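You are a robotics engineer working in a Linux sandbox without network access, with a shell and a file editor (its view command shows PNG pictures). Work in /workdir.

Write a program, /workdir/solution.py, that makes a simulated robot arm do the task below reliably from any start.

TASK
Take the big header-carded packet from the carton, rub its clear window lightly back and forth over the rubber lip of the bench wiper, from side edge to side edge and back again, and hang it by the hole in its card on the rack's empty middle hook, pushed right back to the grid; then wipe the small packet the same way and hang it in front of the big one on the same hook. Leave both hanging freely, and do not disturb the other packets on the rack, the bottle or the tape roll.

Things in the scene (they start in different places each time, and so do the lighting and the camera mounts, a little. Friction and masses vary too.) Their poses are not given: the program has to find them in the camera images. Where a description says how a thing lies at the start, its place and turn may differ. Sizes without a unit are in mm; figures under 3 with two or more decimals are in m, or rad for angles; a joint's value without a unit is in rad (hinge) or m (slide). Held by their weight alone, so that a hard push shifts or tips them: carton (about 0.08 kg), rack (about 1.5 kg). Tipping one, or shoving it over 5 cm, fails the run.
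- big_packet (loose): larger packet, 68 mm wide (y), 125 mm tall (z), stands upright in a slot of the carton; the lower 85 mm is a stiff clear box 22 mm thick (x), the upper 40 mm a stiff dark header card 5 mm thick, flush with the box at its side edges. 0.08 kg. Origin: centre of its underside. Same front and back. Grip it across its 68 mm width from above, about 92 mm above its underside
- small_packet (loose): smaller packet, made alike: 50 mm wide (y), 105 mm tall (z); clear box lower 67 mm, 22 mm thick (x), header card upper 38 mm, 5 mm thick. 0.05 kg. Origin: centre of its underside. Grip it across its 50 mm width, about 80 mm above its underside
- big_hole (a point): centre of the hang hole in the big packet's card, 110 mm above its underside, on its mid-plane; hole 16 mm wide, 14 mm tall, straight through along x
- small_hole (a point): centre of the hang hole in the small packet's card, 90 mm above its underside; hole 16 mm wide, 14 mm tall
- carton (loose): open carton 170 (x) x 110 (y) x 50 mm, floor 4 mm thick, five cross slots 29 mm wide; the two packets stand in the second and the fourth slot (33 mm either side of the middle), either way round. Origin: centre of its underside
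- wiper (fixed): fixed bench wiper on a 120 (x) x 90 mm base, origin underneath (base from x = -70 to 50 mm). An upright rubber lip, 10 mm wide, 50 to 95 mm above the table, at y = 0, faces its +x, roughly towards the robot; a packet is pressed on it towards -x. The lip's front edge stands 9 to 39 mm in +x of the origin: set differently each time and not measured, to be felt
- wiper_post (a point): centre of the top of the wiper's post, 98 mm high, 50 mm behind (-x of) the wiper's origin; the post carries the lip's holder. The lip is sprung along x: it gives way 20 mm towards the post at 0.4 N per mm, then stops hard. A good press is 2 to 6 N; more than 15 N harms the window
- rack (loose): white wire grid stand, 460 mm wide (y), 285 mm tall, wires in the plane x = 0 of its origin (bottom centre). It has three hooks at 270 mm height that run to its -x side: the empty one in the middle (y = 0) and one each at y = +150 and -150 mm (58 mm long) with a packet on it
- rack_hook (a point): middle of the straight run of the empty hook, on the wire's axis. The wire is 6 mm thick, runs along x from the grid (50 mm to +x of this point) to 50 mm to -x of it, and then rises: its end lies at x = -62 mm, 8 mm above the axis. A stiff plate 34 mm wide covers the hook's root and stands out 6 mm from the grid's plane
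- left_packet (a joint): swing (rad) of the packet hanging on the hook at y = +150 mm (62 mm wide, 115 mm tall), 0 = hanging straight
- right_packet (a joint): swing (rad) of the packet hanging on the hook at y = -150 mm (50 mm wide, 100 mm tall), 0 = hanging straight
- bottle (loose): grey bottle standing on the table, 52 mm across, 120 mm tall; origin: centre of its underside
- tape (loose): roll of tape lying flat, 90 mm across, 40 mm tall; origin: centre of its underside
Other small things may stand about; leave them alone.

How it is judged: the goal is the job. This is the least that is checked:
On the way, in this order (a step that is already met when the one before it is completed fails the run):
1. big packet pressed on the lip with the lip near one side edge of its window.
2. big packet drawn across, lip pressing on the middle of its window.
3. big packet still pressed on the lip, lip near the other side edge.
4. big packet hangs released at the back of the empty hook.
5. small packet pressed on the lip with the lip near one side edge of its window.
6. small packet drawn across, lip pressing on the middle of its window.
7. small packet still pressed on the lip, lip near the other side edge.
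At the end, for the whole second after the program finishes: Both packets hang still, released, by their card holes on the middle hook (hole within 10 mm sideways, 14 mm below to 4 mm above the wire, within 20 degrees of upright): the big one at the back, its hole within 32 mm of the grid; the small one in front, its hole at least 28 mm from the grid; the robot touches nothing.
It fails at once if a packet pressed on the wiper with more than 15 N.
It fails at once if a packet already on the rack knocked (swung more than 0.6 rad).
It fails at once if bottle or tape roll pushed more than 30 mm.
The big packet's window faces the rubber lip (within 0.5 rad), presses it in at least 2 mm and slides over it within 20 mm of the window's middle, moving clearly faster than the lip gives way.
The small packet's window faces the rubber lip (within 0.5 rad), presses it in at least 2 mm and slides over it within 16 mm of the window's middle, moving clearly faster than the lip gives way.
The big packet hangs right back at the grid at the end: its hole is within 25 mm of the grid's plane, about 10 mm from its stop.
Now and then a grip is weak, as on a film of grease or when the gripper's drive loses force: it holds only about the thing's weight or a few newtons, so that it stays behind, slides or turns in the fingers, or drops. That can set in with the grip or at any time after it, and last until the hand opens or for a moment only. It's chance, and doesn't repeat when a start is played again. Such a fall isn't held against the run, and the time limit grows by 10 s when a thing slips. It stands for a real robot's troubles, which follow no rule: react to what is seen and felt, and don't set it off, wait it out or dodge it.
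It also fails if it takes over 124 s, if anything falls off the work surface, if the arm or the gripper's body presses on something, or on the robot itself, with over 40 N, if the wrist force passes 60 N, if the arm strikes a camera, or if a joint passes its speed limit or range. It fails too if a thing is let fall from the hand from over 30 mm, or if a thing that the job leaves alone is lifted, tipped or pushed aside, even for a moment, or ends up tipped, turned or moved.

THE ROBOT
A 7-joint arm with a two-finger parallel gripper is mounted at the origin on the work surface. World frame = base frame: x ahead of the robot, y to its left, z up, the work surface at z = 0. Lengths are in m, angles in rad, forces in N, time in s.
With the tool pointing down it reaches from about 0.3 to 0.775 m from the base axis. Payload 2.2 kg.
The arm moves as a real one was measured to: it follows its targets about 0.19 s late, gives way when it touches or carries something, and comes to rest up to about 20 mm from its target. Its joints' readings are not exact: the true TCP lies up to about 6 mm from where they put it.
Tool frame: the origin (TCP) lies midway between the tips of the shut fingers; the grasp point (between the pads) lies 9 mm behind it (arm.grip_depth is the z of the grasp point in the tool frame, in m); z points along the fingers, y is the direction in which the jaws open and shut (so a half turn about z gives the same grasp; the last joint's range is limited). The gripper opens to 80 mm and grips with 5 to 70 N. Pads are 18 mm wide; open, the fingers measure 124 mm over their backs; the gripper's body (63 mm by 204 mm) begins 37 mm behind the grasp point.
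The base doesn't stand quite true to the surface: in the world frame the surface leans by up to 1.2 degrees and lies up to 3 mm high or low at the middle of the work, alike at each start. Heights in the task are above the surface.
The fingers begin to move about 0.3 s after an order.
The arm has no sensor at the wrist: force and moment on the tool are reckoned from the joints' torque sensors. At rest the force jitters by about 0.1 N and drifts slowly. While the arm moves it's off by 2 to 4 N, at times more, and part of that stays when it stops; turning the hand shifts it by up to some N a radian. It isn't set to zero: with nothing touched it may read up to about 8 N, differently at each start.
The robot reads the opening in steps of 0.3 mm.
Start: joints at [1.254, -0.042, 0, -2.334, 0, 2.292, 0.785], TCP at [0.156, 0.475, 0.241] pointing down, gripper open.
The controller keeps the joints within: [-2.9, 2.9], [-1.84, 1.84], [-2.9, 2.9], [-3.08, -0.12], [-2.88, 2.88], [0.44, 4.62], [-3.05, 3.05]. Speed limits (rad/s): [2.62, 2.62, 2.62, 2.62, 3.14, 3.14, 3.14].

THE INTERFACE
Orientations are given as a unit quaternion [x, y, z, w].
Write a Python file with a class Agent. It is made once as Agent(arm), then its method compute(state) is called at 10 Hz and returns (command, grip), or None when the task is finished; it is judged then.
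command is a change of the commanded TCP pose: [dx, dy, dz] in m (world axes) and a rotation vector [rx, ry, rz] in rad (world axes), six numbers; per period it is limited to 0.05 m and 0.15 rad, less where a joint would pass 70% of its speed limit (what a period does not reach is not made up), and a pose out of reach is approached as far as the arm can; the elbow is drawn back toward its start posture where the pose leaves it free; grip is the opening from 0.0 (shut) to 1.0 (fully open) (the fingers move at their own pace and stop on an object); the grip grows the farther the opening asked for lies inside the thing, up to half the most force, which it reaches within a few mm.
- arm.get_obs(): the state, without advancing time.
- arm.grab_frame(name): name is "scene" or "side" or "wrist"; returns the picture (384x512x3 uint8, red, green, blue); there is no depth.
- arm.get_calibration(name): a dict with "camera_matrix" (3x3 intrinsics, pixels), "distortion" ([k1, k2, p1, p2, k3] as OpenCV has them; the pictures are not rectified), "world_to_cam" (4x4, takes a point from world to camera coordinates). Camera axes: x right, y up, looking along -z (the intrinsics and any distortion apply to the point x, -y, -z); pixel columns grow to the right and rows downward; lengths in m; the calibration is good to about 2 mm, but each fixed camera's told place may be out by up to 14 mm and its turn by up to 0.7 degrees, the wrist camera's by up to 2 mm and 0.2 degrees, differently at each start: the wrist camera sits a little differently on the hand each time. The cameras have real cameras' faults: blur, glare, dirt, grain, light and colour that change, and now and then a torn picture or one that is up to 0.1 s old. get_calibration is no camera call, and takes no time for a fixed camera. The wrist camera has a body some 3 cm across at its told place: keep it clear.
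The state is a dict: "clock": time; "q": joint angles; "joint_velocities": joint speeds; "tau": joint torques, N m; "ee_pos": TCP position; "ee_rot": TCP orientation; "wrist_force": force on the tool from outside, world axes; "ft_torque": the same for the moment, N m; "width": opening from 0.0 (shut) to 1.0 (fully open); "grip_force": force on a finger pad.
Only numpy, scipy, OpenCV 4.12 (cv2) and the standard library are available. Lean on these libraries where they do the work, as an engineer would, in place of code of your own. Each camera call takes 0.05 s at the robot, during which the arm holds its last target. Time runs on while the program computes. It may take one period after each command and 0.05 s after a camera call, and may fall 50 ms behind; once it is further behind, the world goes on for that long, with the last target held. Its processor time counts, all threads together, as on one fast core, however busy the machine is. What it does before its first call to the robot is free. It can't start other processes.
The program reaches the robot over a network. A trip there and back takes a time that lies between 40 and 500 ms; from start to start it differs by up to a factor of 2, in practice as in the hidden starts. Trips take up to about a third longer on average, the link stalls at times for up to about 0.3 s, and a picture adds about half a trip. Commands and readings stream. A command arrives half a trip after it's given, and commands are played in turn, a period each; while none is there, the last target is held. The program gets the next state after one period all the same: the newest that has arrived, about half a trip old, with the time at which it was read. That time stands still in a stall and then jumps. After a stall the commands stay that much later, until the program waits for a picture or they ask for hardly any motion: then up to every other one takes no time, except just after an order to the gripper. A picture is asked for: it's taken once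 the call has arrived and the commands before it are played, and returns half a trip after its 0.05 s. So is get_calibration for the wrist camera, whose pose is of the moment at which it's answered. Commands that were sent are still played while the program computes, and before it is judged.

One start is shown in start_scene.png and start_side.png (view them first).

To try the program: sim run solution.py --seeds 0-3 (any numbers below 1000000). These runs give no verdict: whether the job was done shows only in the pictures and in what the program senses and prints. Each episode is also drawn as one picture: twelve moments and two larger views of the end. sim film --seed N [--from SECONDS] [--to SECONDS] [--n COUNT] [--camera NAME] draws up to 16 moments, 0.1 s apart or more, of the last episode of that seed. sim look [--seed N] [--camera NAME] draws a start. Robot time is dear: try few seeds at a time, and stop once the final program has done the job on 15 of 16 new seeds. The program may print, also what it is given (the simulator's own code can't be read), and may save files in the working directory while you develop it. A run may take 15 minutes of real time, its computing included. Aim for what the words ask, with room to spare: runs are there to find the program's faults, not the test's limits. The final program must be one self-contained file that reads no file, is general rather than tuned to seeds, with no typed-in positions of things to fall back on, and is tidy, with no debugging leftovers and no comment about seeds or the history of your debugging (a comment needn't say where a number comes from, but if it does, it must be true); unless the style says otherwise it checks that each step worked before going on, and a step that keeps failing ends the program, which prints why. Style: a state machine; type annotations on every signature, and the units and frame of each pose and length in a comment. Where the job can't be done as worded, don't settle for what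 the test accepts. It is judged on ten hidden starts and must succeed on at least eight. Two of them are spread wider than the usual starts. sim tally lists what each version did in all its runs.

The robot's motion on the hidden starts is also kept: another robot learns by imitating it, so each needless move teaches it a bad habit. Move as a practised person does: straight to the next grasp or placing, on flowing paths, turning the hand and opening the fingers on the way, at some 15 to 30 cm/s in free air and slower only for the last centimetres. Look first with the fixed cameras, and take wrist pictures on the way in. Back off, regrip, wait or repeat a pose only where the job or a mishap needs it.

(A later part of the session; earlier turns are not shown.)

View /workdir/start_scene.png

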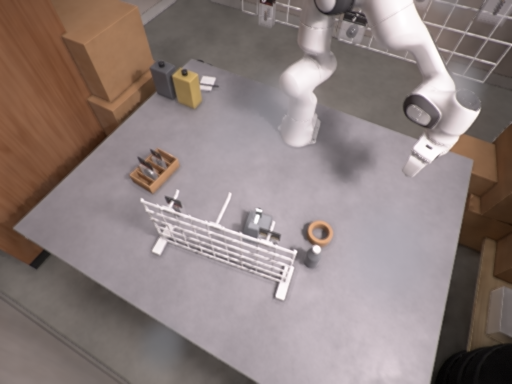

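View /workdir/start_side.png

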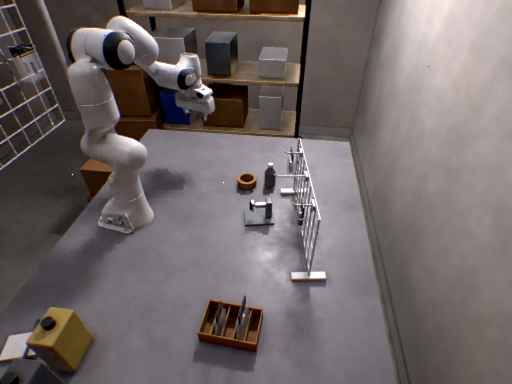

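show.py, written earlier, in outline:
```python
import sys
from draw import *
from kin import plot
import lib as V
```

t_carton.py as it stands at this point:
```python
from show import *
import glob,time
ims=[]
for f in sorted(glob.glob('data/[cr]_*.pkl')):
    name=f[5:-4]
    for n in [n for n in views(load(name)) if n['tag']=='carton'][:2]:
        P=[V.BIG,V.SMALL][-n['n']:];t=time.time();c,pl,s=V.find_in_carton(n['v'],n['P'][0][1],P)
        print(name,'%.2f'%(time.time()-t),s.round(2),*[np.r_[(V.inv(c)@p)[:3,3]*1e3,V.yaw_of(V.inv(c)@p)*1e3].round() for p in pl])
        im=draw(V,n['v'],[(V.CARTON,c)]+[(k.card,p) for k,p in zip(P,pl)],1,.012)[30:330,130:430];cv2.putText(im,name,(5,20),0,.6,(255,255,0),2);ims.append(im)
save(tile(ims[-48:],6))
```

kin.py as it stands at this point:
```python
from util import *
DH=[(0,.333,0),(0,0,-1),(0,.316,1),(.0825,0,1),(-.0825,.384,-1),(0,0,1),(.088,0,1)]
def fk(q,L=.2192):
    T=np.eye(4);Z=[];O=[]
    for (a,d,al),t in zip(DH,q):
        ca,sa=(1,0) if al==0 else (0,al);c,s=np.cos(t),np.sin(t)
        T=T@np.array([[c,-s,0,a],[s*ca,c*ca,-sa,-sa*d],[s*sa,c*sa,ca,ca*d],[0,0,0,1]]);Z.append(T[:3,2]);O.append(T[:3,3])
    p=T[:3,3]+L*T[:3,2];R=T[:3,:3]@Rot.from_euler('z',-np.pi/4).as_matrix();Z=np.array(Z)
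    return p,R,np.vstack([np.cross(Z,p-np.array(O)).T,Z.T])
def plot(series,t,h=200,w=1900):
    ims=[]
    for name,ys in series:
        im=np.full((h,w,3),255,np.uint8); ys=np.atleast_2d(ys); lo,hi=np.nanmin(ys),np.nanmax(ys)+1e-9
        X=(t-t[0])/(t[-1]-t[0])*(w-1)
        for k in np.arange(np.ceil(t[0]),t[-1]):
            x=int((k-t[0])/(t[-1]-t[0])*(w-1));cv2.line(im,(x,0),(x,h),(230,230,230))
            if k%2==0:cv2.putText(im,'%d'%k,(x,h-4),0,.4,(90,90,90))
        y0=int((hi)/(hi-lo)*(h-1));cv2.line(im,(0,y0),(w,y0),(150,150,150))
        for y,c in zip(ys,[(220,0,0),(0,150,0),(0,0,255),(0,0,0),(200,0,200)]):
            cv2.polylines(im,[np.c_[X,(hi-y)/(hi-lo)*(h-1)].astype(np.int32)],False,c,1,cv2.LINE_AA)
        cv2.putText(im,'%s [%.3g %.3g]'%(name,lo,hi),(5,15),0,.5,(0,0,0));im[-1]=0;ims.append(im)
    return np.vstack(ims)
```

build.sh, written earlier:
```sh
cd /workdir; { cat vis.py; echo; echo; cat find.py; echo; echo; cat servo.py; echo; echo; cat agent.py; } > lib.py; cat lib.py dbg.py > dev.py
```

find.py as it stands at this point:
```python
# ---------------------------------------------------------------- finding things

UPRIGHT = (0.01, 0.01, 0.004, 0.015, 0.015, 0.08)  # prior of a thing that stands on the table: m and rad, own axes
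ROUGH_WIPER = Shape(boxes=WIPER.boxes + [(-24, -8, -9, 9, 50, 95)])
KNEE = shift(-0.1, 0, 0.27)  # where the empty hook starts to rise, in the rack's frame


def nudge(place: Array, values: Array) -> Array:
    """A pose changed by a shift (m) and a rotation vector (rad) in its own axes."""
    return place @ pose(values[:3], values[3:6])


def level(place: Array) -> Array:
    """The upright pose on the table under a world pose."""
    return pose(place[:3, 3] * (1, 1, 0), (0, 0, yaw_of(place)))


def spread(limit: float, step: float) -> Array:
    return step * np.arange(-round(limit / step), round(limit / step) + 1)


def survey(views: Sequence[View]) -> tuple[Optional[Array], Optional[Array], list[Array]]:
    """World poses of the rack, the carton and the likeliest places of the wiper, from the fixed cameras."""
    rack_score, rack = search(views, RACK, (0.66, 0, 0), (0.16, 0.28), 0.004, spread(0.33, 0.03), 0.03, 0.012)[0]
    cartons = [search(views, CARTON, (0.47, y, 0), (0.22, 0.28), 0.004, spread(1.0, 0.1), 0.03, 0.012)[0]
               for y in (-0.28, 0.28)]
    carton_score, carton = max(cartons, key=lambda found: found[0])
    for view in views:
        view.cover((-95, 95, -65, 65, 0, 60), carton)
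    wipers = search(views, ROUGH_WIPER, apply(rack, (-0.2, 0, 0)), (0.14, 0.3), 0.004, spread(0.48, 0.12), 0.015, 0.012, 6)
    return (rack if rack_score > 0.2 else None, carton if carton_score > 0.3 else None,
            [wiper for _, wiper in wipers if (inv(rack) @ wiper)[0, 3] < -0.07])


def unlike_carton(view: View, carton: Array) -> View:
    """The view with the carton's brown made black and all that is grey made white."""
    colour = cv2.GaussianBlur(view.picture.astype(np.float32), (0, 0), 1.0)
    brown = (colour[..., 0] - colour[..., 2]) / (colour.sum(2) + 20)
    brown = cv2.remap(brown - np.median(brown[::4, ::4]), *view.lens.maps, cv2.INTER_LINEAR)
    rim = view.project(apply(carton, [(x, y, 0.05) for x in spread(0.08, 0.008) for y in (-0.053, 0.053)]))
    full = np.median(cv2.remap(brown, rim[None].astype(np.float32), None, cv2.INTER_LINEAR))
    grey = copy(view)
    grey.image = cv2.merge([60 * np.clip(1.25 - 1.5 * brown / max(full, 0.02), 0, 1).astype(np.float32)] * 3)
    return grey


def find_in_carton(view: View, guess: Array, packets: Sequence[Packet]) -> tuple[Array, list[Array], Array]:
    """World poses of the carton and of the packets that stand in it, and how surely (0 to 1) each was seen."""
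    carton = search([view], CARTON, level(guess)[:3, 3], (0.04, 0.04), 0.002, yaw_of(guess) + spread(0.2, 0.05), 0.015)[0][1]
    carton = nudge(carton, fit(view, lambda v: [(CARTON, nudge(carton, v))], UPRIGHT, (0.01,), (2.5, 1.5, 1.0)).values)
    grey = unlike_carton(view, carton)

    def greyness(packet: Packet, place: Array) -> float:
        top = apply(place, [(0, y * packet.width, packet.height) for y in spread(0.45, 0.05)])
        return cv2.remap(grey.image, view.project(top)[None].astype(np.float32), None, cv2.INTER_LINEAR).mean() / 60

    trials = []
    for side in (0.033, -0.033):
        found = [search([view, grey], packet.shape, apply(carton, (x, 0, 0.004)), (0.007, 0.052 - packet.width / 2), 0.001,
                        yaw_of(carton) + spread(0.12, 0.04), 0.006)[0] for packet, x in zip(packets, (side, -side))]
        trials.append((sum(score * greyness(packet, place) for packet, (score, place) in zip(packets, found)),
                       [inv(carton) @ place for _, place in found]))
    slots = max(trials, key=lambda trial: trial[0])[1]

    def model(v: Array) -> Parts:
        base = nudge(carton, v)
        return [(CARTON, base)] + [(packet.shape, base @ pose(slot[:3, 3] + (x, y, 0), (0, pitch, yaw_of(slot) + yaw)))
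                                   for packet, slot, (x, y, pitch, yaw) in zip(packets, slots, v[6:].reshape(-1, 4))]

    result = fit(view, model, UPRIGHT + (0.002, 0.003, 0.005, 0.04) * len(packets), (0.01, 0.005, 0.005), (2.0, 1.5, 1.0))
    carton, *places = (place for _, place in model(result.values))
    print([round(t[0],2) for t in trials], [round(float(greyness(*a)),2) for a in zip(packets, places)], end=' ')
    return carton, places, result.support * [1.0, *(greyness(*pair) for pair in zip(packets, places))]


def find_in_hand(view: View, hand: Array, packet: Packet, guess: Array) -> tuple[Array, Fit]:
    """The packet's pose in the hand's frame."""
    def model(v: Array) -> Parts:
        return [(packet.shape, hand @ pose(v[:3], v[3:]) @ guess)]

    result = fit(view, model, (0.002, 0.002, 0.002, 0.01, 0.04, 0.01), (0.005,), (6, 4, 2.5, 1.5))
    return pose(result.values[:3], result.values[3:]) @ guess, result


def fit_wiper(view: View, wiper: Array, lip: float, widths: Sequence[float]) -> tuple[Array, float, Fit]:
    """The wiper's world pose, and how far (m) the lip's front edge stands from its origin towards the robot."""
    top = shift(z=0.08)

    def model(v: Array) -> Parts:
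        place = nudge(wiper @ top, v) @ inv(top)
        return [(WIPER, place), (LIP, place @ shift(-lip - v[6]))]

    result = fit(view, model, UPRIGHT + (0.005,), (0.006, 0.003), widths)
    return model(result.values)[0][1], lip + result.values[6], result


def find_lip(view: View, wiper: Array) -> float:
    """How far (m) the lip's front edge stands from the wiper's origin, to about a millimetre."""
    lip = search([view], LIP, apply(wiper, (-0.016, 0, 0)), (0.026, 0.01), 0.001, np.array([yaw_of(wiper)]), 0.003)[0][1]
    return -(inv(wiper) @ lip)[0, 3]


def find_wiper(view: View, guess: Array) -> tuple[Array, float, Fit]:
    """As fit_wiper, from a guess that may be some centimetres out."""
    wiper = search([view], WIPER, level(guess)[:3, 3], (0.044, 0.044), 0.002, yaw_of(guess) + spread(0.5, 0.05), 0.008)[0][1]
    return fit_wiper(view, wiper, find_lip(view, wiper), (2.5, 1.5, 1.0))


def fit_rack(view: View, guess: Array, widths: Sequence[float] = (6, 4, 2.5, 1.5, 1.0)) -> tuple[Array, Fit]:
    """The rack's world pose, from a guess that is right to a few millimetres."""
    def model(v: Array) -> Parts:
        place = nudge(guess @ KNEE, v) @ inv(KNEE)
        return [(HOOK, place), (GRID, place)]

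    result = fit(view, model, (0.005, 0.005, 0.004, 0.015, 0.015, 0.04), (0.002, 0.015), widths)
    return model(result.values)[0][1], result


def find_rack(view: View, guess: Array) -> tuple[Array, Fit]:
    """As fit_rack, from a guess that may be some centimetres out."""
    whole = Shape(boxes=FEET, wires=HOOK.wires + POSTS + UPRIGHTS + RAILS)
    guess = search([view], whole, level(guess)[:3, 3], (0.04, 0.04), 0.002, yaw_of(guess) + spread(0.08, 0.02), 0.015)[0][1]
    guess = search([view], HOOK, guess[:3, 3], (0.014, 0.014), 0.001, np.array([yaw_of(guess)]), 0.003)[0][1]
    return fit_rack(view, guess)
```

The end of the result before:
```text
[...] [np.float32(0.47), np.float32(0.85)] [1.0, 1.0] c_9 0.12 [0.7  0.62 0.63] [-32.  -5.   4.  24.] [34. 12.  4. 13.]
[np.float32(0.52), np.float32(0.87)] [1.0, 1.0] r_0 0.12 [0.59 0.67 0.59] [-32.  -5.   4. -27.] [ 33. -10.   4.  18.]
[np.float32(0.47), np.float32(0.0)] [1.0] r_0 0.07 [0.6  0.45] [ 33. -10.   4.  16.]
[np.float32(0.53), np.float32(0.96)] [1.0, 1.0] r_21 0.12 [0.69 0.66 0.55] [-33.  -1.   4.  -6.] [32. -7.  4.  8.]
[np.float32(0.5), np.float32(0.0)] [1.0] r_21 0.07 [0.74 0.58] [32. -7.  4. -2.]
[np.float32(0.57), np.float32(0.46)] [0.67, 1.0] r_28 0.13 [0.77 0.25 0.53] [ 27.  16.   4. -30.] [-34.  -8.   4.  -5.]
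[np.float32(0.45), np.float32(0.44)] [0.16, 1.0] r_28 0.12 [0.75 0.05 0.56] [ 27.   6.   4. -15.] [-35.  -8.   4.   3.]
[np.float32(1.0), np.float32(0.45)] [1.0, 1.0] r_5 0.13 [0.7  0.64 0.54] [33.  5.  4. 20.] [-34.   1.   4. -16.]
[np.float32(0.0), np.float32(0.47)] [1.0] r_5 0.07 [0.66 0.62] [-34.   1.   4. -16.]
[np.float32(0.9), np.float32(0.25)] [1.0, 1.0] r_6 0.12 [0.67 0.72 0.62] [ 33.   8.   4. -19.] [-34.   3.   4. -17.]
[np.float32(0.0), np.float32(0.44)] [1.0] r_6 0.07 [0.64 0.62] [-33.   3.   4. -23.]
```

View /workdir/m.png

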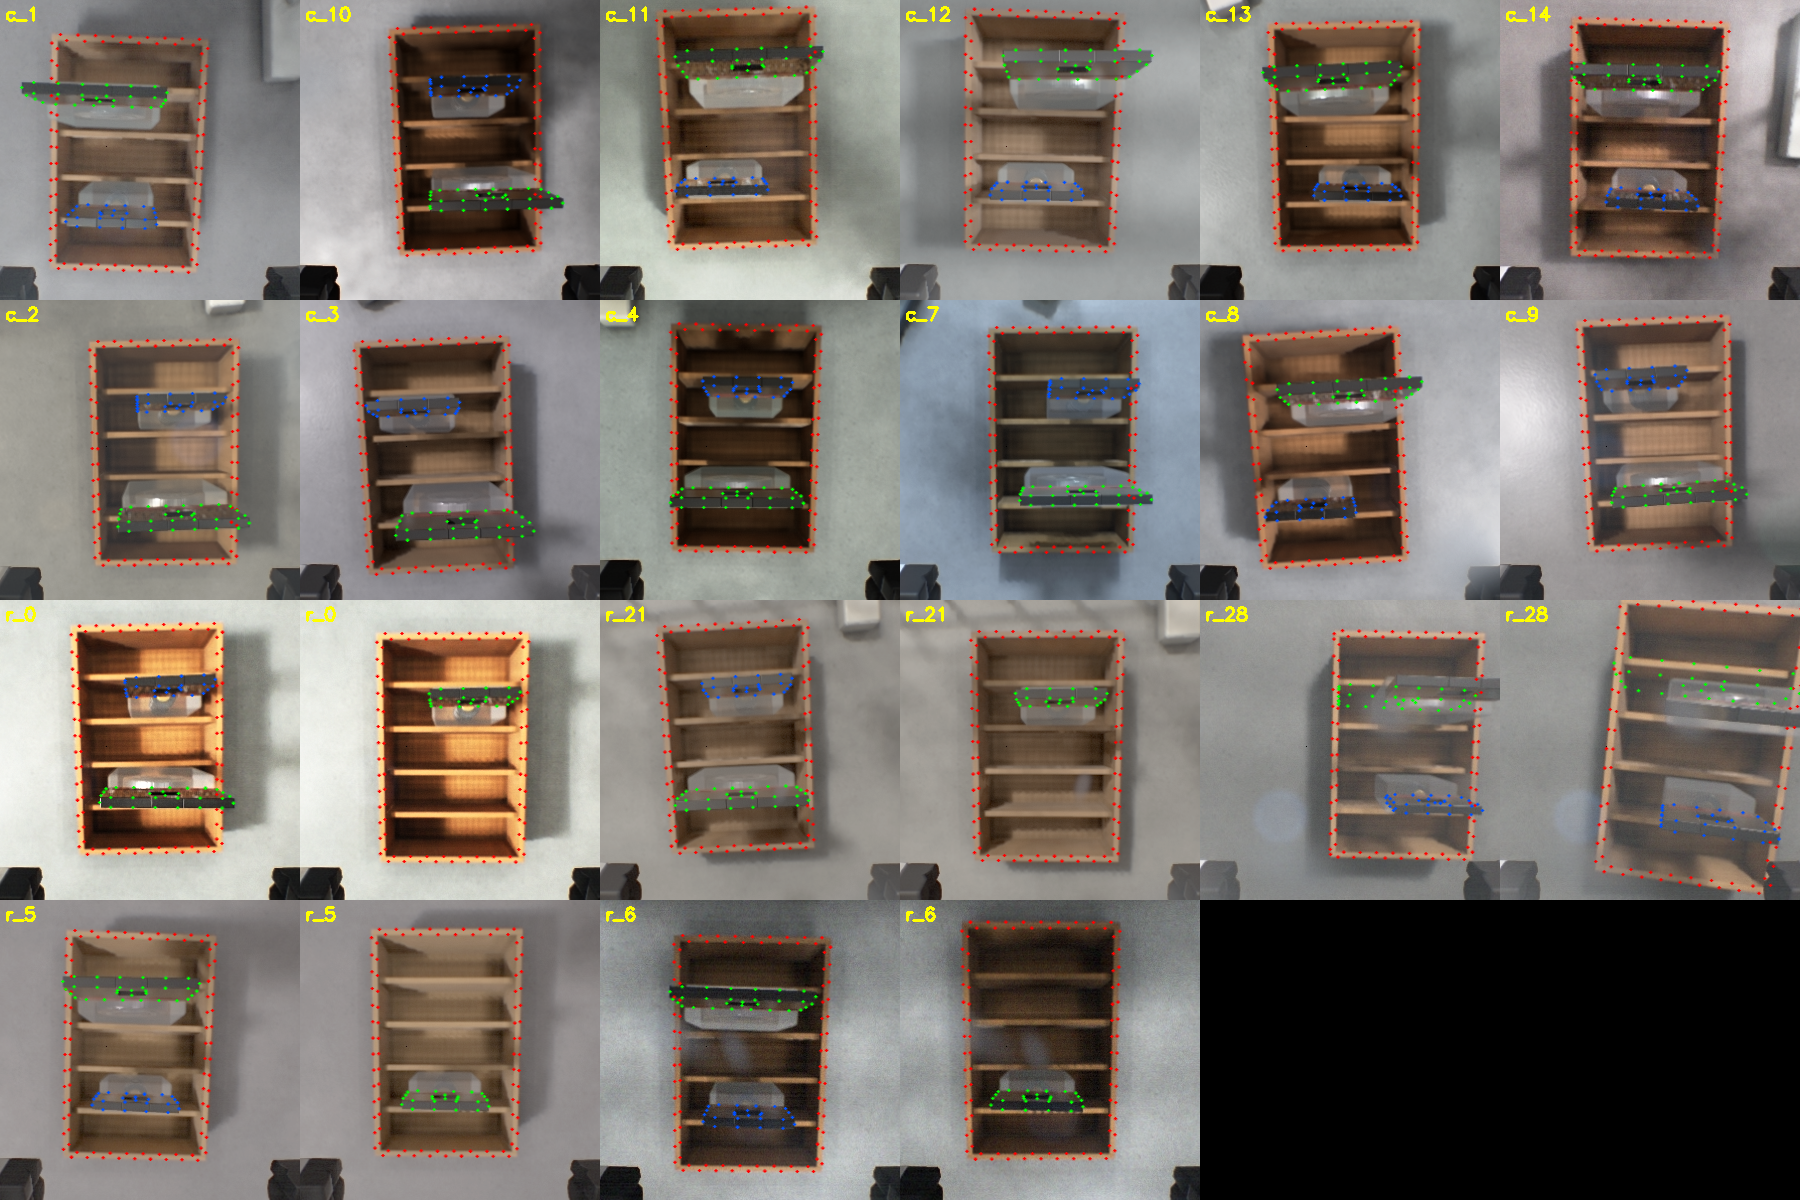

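```bash
cd /workdir; cat > t3.py <<'E'
from show import *
ims=[]
for n in [n for n in views(load('r_28')) if n['tag']=='carton'][:2]:
    c=n['P'][0][1];v=n['v'];g=V.unlike_carton(v,c)
    for z in (0,.004,.01,.02):
        s,p=V.search([v,g],V.BIG.shape,V.apply(c,(.033,-.01,z)),(.02,.04),.001,V.yaw_of(c)+V.spread(.12,.04),.006)[0];print(s,(V.inv(c)@p)[:3,3])
        T=V.shift(z=.1);r=V.fit(v,lambda x:[(V.BIG.shape,V.nudge(p@T,x)@V.inv(T))],(.005,.005,.005,.1,.1,.1),(.004,));p=V.nudge(p@T,r.values)@V.inv(T);print('   ',r.support,(V.inv(c)@p)[:3,3],V.turn_of(V.inv(c)@p))
    ims+=[draw(V,v,[(V.BIG.shape,p)],3,.01)[150:750,600:1550],cv2.resize(np.uint8(g.image*4),None,fx=3,fy=3)[150:750,600:1550]]
save(tile(ims,2))
E
python3 t3.py
```

View /workdir/m.png

```text
0.4189475476741791 [0.0493 0.0162 0.    ]
    [0.3596] [0.0395 0.0166 0.0027] [0.0047 0.0967 0.0624]
0.4228326678276062 [0.0281 0.0158 0.004 ]
    [0.3748] [0.0259 0.0128 0.015 ] [-0.0499  0.0058 -0.0093]
0.44515538215637207 [0.0271 0.0159 0.01  ]
    [0.3768] [0.026  0.0129 0.0153] [-0.048   0.0045 -0.009 ]
0.43962907791137695 [0.0241 0.0163 0.0199]
    [0.3866] [0.0255 0.0217 0.0187] [ 0.0238  0.0037 -0.003 ]
0.3060239255428314 [0.0268 0.0059 0.    ]
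    [0.381] [0.027  0.0079 0.0023] [ 0.0285 -0.0166  0.0008]
0.3154604434967041 [0.0258 0.0059 0.004 ]
    [0.3882] [0.0269 0.0092 0.0026] [ 0.0403 -0.0164  0.0033]
0.3257978558540344 [0.0258 0.0049 0.01  ]
    [0.4652] [0.0256 0.0087 0.0184] [ 0.0587 -0.0199  0.0109]
0.33445966243743896 [0.0248 0.0049 0.02  ]
    [0.4632] [ 0.0258 -0.0017  0.0196] [-0.045  -0.0234 -0.0066]
```

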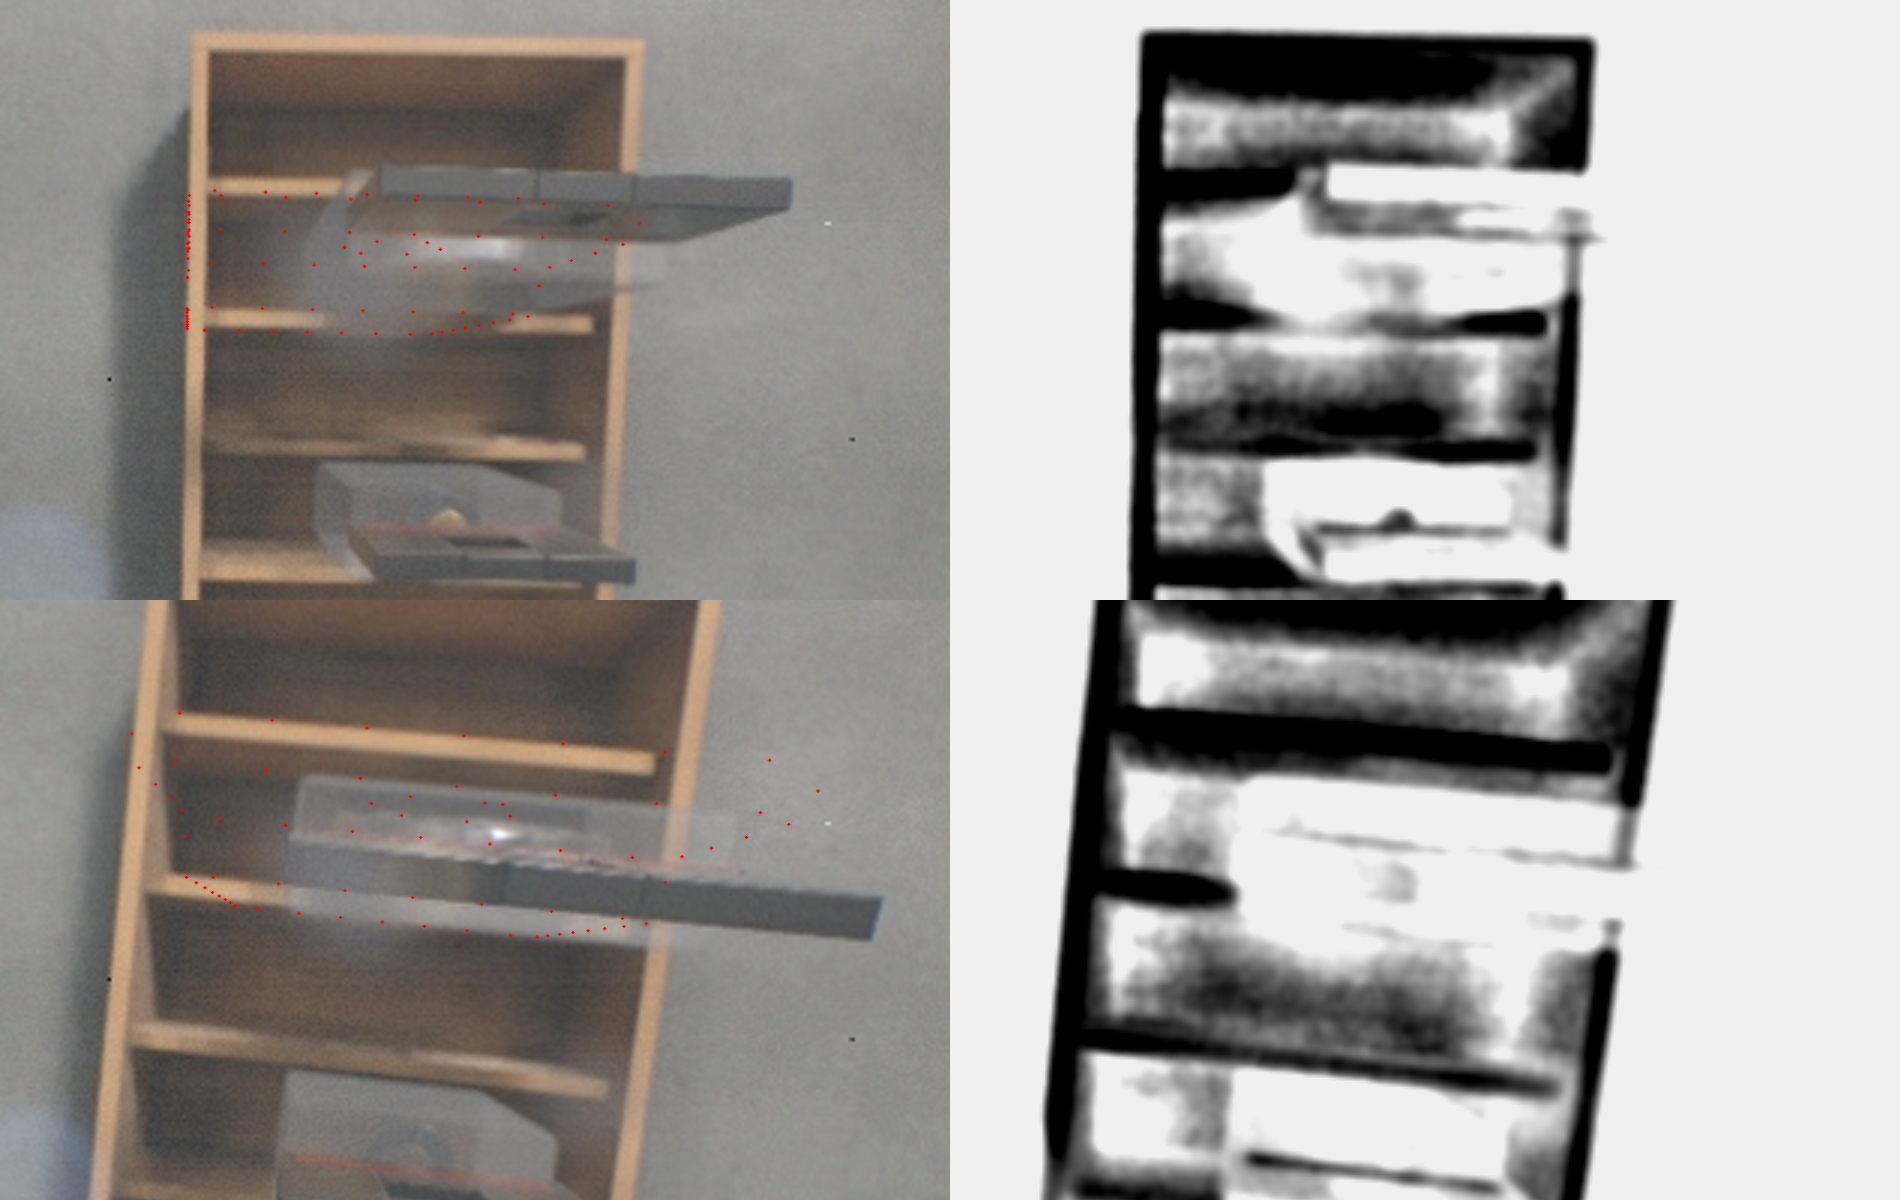

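```bash
cd /workdir; cat > t3.py <<'E'
from show import *
for s in (1,3,8,11,13):
    n=[n for n in views(load(f'c_{s}')) if n['tag']=='carton'][0];c=n['P'][0][1];v=n['v']
    D=V.Shape(lines=[((x+d,-51,0),(x+d,51,0)) for x in (-49.5,-16.5,16.5,49.5) for d in (-2,2)]+[((x-2,y,0),(x+2,y,0)) for x in (-49.5,-16.5,16.5,49.5) for y in (-51,51)])
    print([(z,float(V.fit(v,lambda x:[(D,c@V.shift(z=z/1e3))],(1e-5,),(.005,),(1,)).support[0].round(2))) for z in range(26,52,3)])
E
python3 t3.py
```

```text
[(26, 0.34), (29, 0.35), (32, 0.31), (35, 0.31), (38, 0.38), (41, 0.51), (44, 0.63), (47, 0.61), (50, 0.51)]
[(26, 0.3), (29, 0.27), (32, 0.26), (35, 0.3), (38, 0.38), (41, 0.5), (44, 0.57), (47, 0.57), (50, 0.49)]
[(26, 0.26), (29, 0.25), (32, 0.26), (35, 0.32), (38, 0.41), (41, 0.5), (44, 0.55), (47, 0.51), (50, 0.4)]
[(26, 0.29), (29, 0.35), (32, 0.38), (35, 0.4), (38, 0.43), (41, 0.52), (44, 0.63), (47, 0.65), (50, 0.51)]
[(26, 0.24), (29, 0.25), (32, 0.3), (35, 0.37), (38, 0.47), (41, 0.53), (44, 0.57), (47, 0.55), (50, 0.47)]
```

```bash
cd /workdir; python3 - <<'E'
s=open('find.py').read()
a=s.index("def find_in_carton");b=s.index("def find_in_hand")
s=s[:a]+'''def find_in_slot(view: View, grey: View, slot: Array, packet: Packet) -> tuple[float, Array]:
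    """Score and world pose of a packet that stands in a slot (the world pose of the middle of its floor)."""
    reach, yaws = (0.012, 0.054 - packet.width / 2), yaw_of(slot) + spread(0.06, 0.03)
    scores = sum(score_grid(v, packet.shape, slot[:3, 3], reach, MM, yaws, 0.006) for v in (view, grey)) / 2
    places = slot[:3, 3] + np.stack(np.broadcast_arrays(*np.meshgrid(spread(reach[0], MM), spread(reach[1], MM)), 0.0), -1)
    top = packet.height * slot[:3, 2] + packet.width * spread(0.48, 0.04)[:, None] * slot[:3, 1]
    pixels = view.project(places.reshape(-1, 1, 3) + top).astype(np.float32)
    greyness = cv2.remap(grey.image[..., 0], pixels, None, cv2.INTER_LINEAR).mean(1).reshape(places.shape[:2]) / 60
    scores *= greyness ** 6 * (abs(apply(inv(slot), places)[..., 0]) < 0.007)  # the card's top is grey from end to end
    turn, row, col = np.unravel_index(scores.argmax(), scores.shape)
    return float(scores.max()), pose(places[row, col], (0, 0, yaws[turn]))


def find_in_carton(view: View, guess: Array, packets: Sequence[Packet]) -> tuple[Array, list[Array], Array]:
    """World poses of the carton and of the packets that stand in it, and how surely (0 to 1) each was seen."""
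    carton = search([view], CARTON, level(guess)[:3, 3], (0.04, 0.04), 0.002, yaw_of(guess) + spread(0.2, 0.05), 0.015)[0][1]
    carton = nudge(carton, fit(view, lambda v: [(CARTON, nudge(carton, v))], UPRIGHT, (0.01,), (2.5, 1.5, 1.0)).values)
    grey = unlike_carton(view, carton)
    trials = [[find_in_slot(view, grey, carton @ shift(x, 0, 0.004), packet) for packet, x in zip(packets, (side, -side))]
              for side in (0.033, -0.033)]
    scores, places = zip(*max(trials, key=lambda trial: sum(score for score, _ in trial)))
    slots = [inv(carton) @ place for place in places]

    def model(v: Array) -> Parts:
        base = nudge(carton, v)
        return [(CARTON, base)] + [(packet.shape, base @ pose(slot[:3, 3] + (x, y, 0), (0, pitch, yaw_of(slot) + yaw)))
                                   for packet, slot, (x, y, pitch, yaw) in zip(packets, slots, v[6:].reshape(-1, 4))]

    result = fit(view, model, UPRIGHT + (0.002, 0.003, 0.005, 0.04) * len(packets), (0.01, 0.005, 0.005), (2.0, 1.5, 1.0))
    carton, *places = (place for _, place in model(result.values))
    print(np.round([[a for a,_ in t] for t in trials],2).tolist(), end=' ')
    return carton, places, result.support * np.r_[1.0, np.greater(scores, 0.2)]


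'''+s[b:]
open('find.py','w').write(s)
E
sh build.sh; python3 t_carton.py
```

```text
[[0.5, 0.46], [0.07, 0.36]] c_1 0.11 [0.75 0.74 0.57] [34. 14.  4. -2.] [-34.   6.   4.   0.]
[[0.08, 0.36], [0.45, 0.44]] c_10 0.11 [0.65 0.68 0.66] [-32.  -6.   4. -11.] [ 34.   1.   4. -16.]
[[0.54, 0.47], [0.09, 0.29]] c_11 0.12 [0.74 0.66 0.61] [34. -4.  4.  6.] [-33.  12.   4. -19.]
[[0.44, 0.59], [0.1, 0.28]] c_12 0.11 [0.65 0.62 0.63] [ 34. -13.   4.  30.] [-34.   4.   4.  15.]
[[0.56, 0.44], [0.06, 0.3]] c_13 0.12 [0.66 0.62 0.53] [33.  7.  4. 24.] [-32.  -6.   4. -15.]
[[0.49, 0.51], [0.07, 0.27]] c_14 0.12 [0.72 0.52 0.59] [33.  5.  4.  5.] [-33.  -1.   4. -23.]
[[0.18, 0.25], [0.38, 0.37]] c_2 0.12 [0.67 0.61 0.47] [-34.  -3.   4.  14.] [33. -5.  4.  7.]
[[0.14, 0.33], [0.5, 0.49]] c_3 0.12 [0.71 0.67 0.57] [-34. -12.   4. -14.] [32. 12.  4. -0.]
[[0.07, 0.37], [0.55, 0.5]] c_4 0.11 [0.65 0.71 0.59] [-33.   5.   4.  11.] [33. -0.  4. -4.]
[[0.18, 0.45], [0.54, 0.47]] c_7 0.12 [0.64 0.66 0.55] [-32.  -6.   4.   6.] [ 33. -14.   4. -12.]
[[0.5, 0.4], [0.07, 0.38]] c_8 0.12 [0.68 0.65 0.66] [ 32. -14.   4.  -2.] [-33.  10.   4.  -8.]
[[0.05, 0.35], [0.47, 0.4]] c_9 0.12 [0.7  0.62 0.63] [-32.  -5.   4.  24.] [34. 12.  4. 14.]
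[[0.06, 0.38], [0.44, 0.36]] r_0 0.12 [0.59 0.67 0.59] [-32.  -5.   4. -26.] [ 33. -10.   4.  18.]
[[0.41], [0.0]] r_0 0.07 [0.59 0.45] [ 32. -10.   4.  16.]
[[0.05, 0.37], [0.53, 0.39]] r_21 0.11 [0.69 0.67 0.55] [-33.  -1.   4.  -6.] [32. -7.  4.  9.]
[[0.49], [0.0]] r_21 0.07 [0.74 0.57] [32. -7.  4. -2.]
[[0.23, 0.33], [0.17, 0.18]] r_28 0.12 [0.77 0.51 0.53] [ 33. -13.   4. -14.] [-34.  -9.   4.  -7.]
[[0.02, 0.36], [0.13, 0.25]] r_28 0.12 [0.75 0.   0.57] [36. 13.  4. 73.] [-35.  -8.   4.   4.]
[[0.52, 0.42], [0.04, 0.35]] r_5 0.12 [0.7  0.64 0.55] [33.  5.  4. 20.] [-34.   1.   4. -16.]
[[0.0], [0.43]] r_5 0.07 [0.66 0.62] [-34.   1.   4. -16.]
[[0.49, 0.4], [0.04, 0.34]] r_6 0.11 [0.67 0.72 0.62] [ 33.   8.   4. -18.] [-34.   3.   4. -17.]
[[0.0], [0.43]] r_6 0.07 [0.64 0.63] [-33.   3.   4. -23.]
```

```bash
cd /workdir; sed -i '/^    print(np.round/d; s/np.greater(scores, 0.2)/np.greater(scores, 0.14)/' find.py; sh build.sh; python3 show.py r_21 >/dev/null
cat > calib.py <<'E'
from show import *
from kin import fk
from scipy.optimize import least_squares
import glob
HT=V.pose((0,0,-.0088),(np.pi,0,0))
def H(q):
    p,R,_=fk(q);T=np.eye(4);T[:3,:3]=R;T[:3,3]=p;return T@HT
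runs=[]
for name in sys.argv[1:]:
    d=load(name);N=views(d);O=[];seen=set()
    Q=np.array([l['st']['q'] for l in d['log']]);Tt=np.array([l['st']['clock'] for l in d['log']])
    for n in N:
        kind={'hook1':0,'hook2':0,'on':0,'hung':0,'wiper':1,'press':1}.get(n['tag'])
        if kind is None or (n['tag']=='hung' and n['n']==2) or n['v'].picture.sum() in seen: continue
        seen.add(n['v'].picture.sum());v=n['v'];g=n['P'][0][1]
        if kind==0: g,r=V.fit_rack(v,g);g=g@V.KNEE
        else: g=g@V.shift(z=.08)
        q=n['st']['q']-.15*n['st']['joint_velocities'];z=Q[0].copy()
        for qq in Q[Tt<=n['t']+.01]: z=np.clip(z,qq-.002,qq+.002)
        O.append((kind,q,V.inv(v.camera)@g,np.clip((q-z)/.002,-1,1),n['st']['tau'],n['tag']))
    runs.append((d['mount'],O))
SG=[np.array([.7,.4,1,4,5,4])*1e-3,np.array([.6,.6,1.2,12,15,15])*1e-3]
for mode in ('none','shared','own','shared+play','shared+sag','shared+play+sag'):
    def f(x,raw=False):
        r=[];R=[]
        for i,(M,O) in enumerate(runs):
            y=x[21+25*i:46+25*i]
            for k,q,C,pl,tau,tag in O:
                W=H(q+x[:7]+y[:7]+x[7:14]*pl+x[14:21]*tau/20)@V.nudge(M,y[7:13])@C
                W0=[H(o[1])@M@o[2] for o in O if o[0]==k][0]
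                e=V.gap(V.nudge(W0,y[13+6*k:19+6*k]),W);r.append(e/SG[k]);R.append((k,e,tag))
            r+=[y[:7]/(.01 if mode=='own' else 1e-5),y[7:13]/[.001,.001,.001,.002,.002,.002],y[13:]/.1]
        if raw: return R
        return np.r_[np.concatenate(r),x[:7]/(.01 if 'shared' in mode else 1e-5),x[7:14]/(.003 if 'play' in mode else 1e-5),x[14:21]/(.003 if 'sag' in mode else 1e-5)]
    r=least_squares(f,np.zeros(21+25*len(runs)),x_scale='jac',loss='soft_l1',max_nfev=8);R=f(r.x,True)
    print(mode,'%.0f'%r.cost,(r.x[:21].reshape(3,7)*1e3).round(1).tolist(),*[(np.std([e for kk,e,_ in R if kk==k],0)*1e3).round(1) for k in (0,1)])
    if mode=='own':print((r.x[21:].reshape(-1,25)[:,:7]*1e3).round())
E
OPENBLAS_NUM_THREADS=1 python3 calib.py r_0 r_21 r_5 r_6
```

View /workdir/m2.png

```text
none 107 [[0.0, 0.0, -0.0, 0.0, 0.0, -0.0, 0.0], [-0.0, 0.0, 0.0, -0.0, 0.0, 0.0, -0.0], [0.0, 0.0, -0.0, 0.0, 0.0, -0.0, -0.0]] [0.6 1.8 0.6 1.1 6.8 2.8] [0.5 0.8 0.9 3.1 5.2 5.2]
shared 68 [[1.8, -1.6, 3.5, 0.2, 23.1, 0.3, 9.3], [-0.0, 0.0, -0.0, 0.0, -0.0, 0.0, 0.0], [-0.0, -0.0, -0.0, 0.0, -0.0, 0.0, -0.0]] [0.6 1.2 0.6 1.1 6.9 2.6] [0.5 0.4 0.9 2.1 5.7 4.8]
own 67 [[0.0, -0.0, 0.0, 0.0, 0.0, 0.0, 0.0], [0.0, 0.0, 0.0, -0.0, 0.0, 0.0, 0.0], [0.0, -0.0, 0.0, 0.0, 0.0, 0.0, -0.0]] [0.6 1.2 0.5 1.1 6.9 2.7] [0.5 0.4 0.7 1.8 5.8 5. ]
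[[ 0. -6.  4. -5. 27. -3.  4.]
 [ 1.  4.  4.  5. 34.  6. 41.]
 [ 0.  3.  5. 11.  6. -2. 17.]
 [ 0. -3.  1. -1. 19.  3.  9.]]
shared+play 68 [[1.7, -1.1, 3.4, 0.3, 23.1, 0.2, 9.8], [0.0, 0.3, 0.0, 0.2, -0.2, 0.2, 0.1], [-0.0, -0.0, -0.0, 0.0, -0.0, 0.0, -0.0]] [0.6 1.2 0.5 1.1 6.8 2.6] [0.5 0.4 0.9 2.  5.7 4.7]
shared+sag 68 [[1.8, -2.6, 3.6, -0.8, 23.2, -0.7, 9.0], [-0.0, 0.0, -0.0, 0.0, -0.0, 0.0, 0.0], [-0.1, -0.6, -0.2, 0.6, -0.1, 0.4, -0.1]] [0.6 1.2 0.6 1.1 6.8 2.6] [0.5 0.4 0.9 2.1 5.6 4.8]
shared+play+sag 68 [[1.7, -1.6, 3.5, -0.8, 23.2, -0.5, 9.9], [0.0, 0.3, 0.0, 0.2, -0.1, 0.2, 0.1], [-0.5, -0.3, -0.2, 0.9, -0.0, 0.4, -0.1]] [0.7 1.2 0.5 1.1 6.8 2.6] [0.5 0.4 0.9 2.  5.6 4.7]
```

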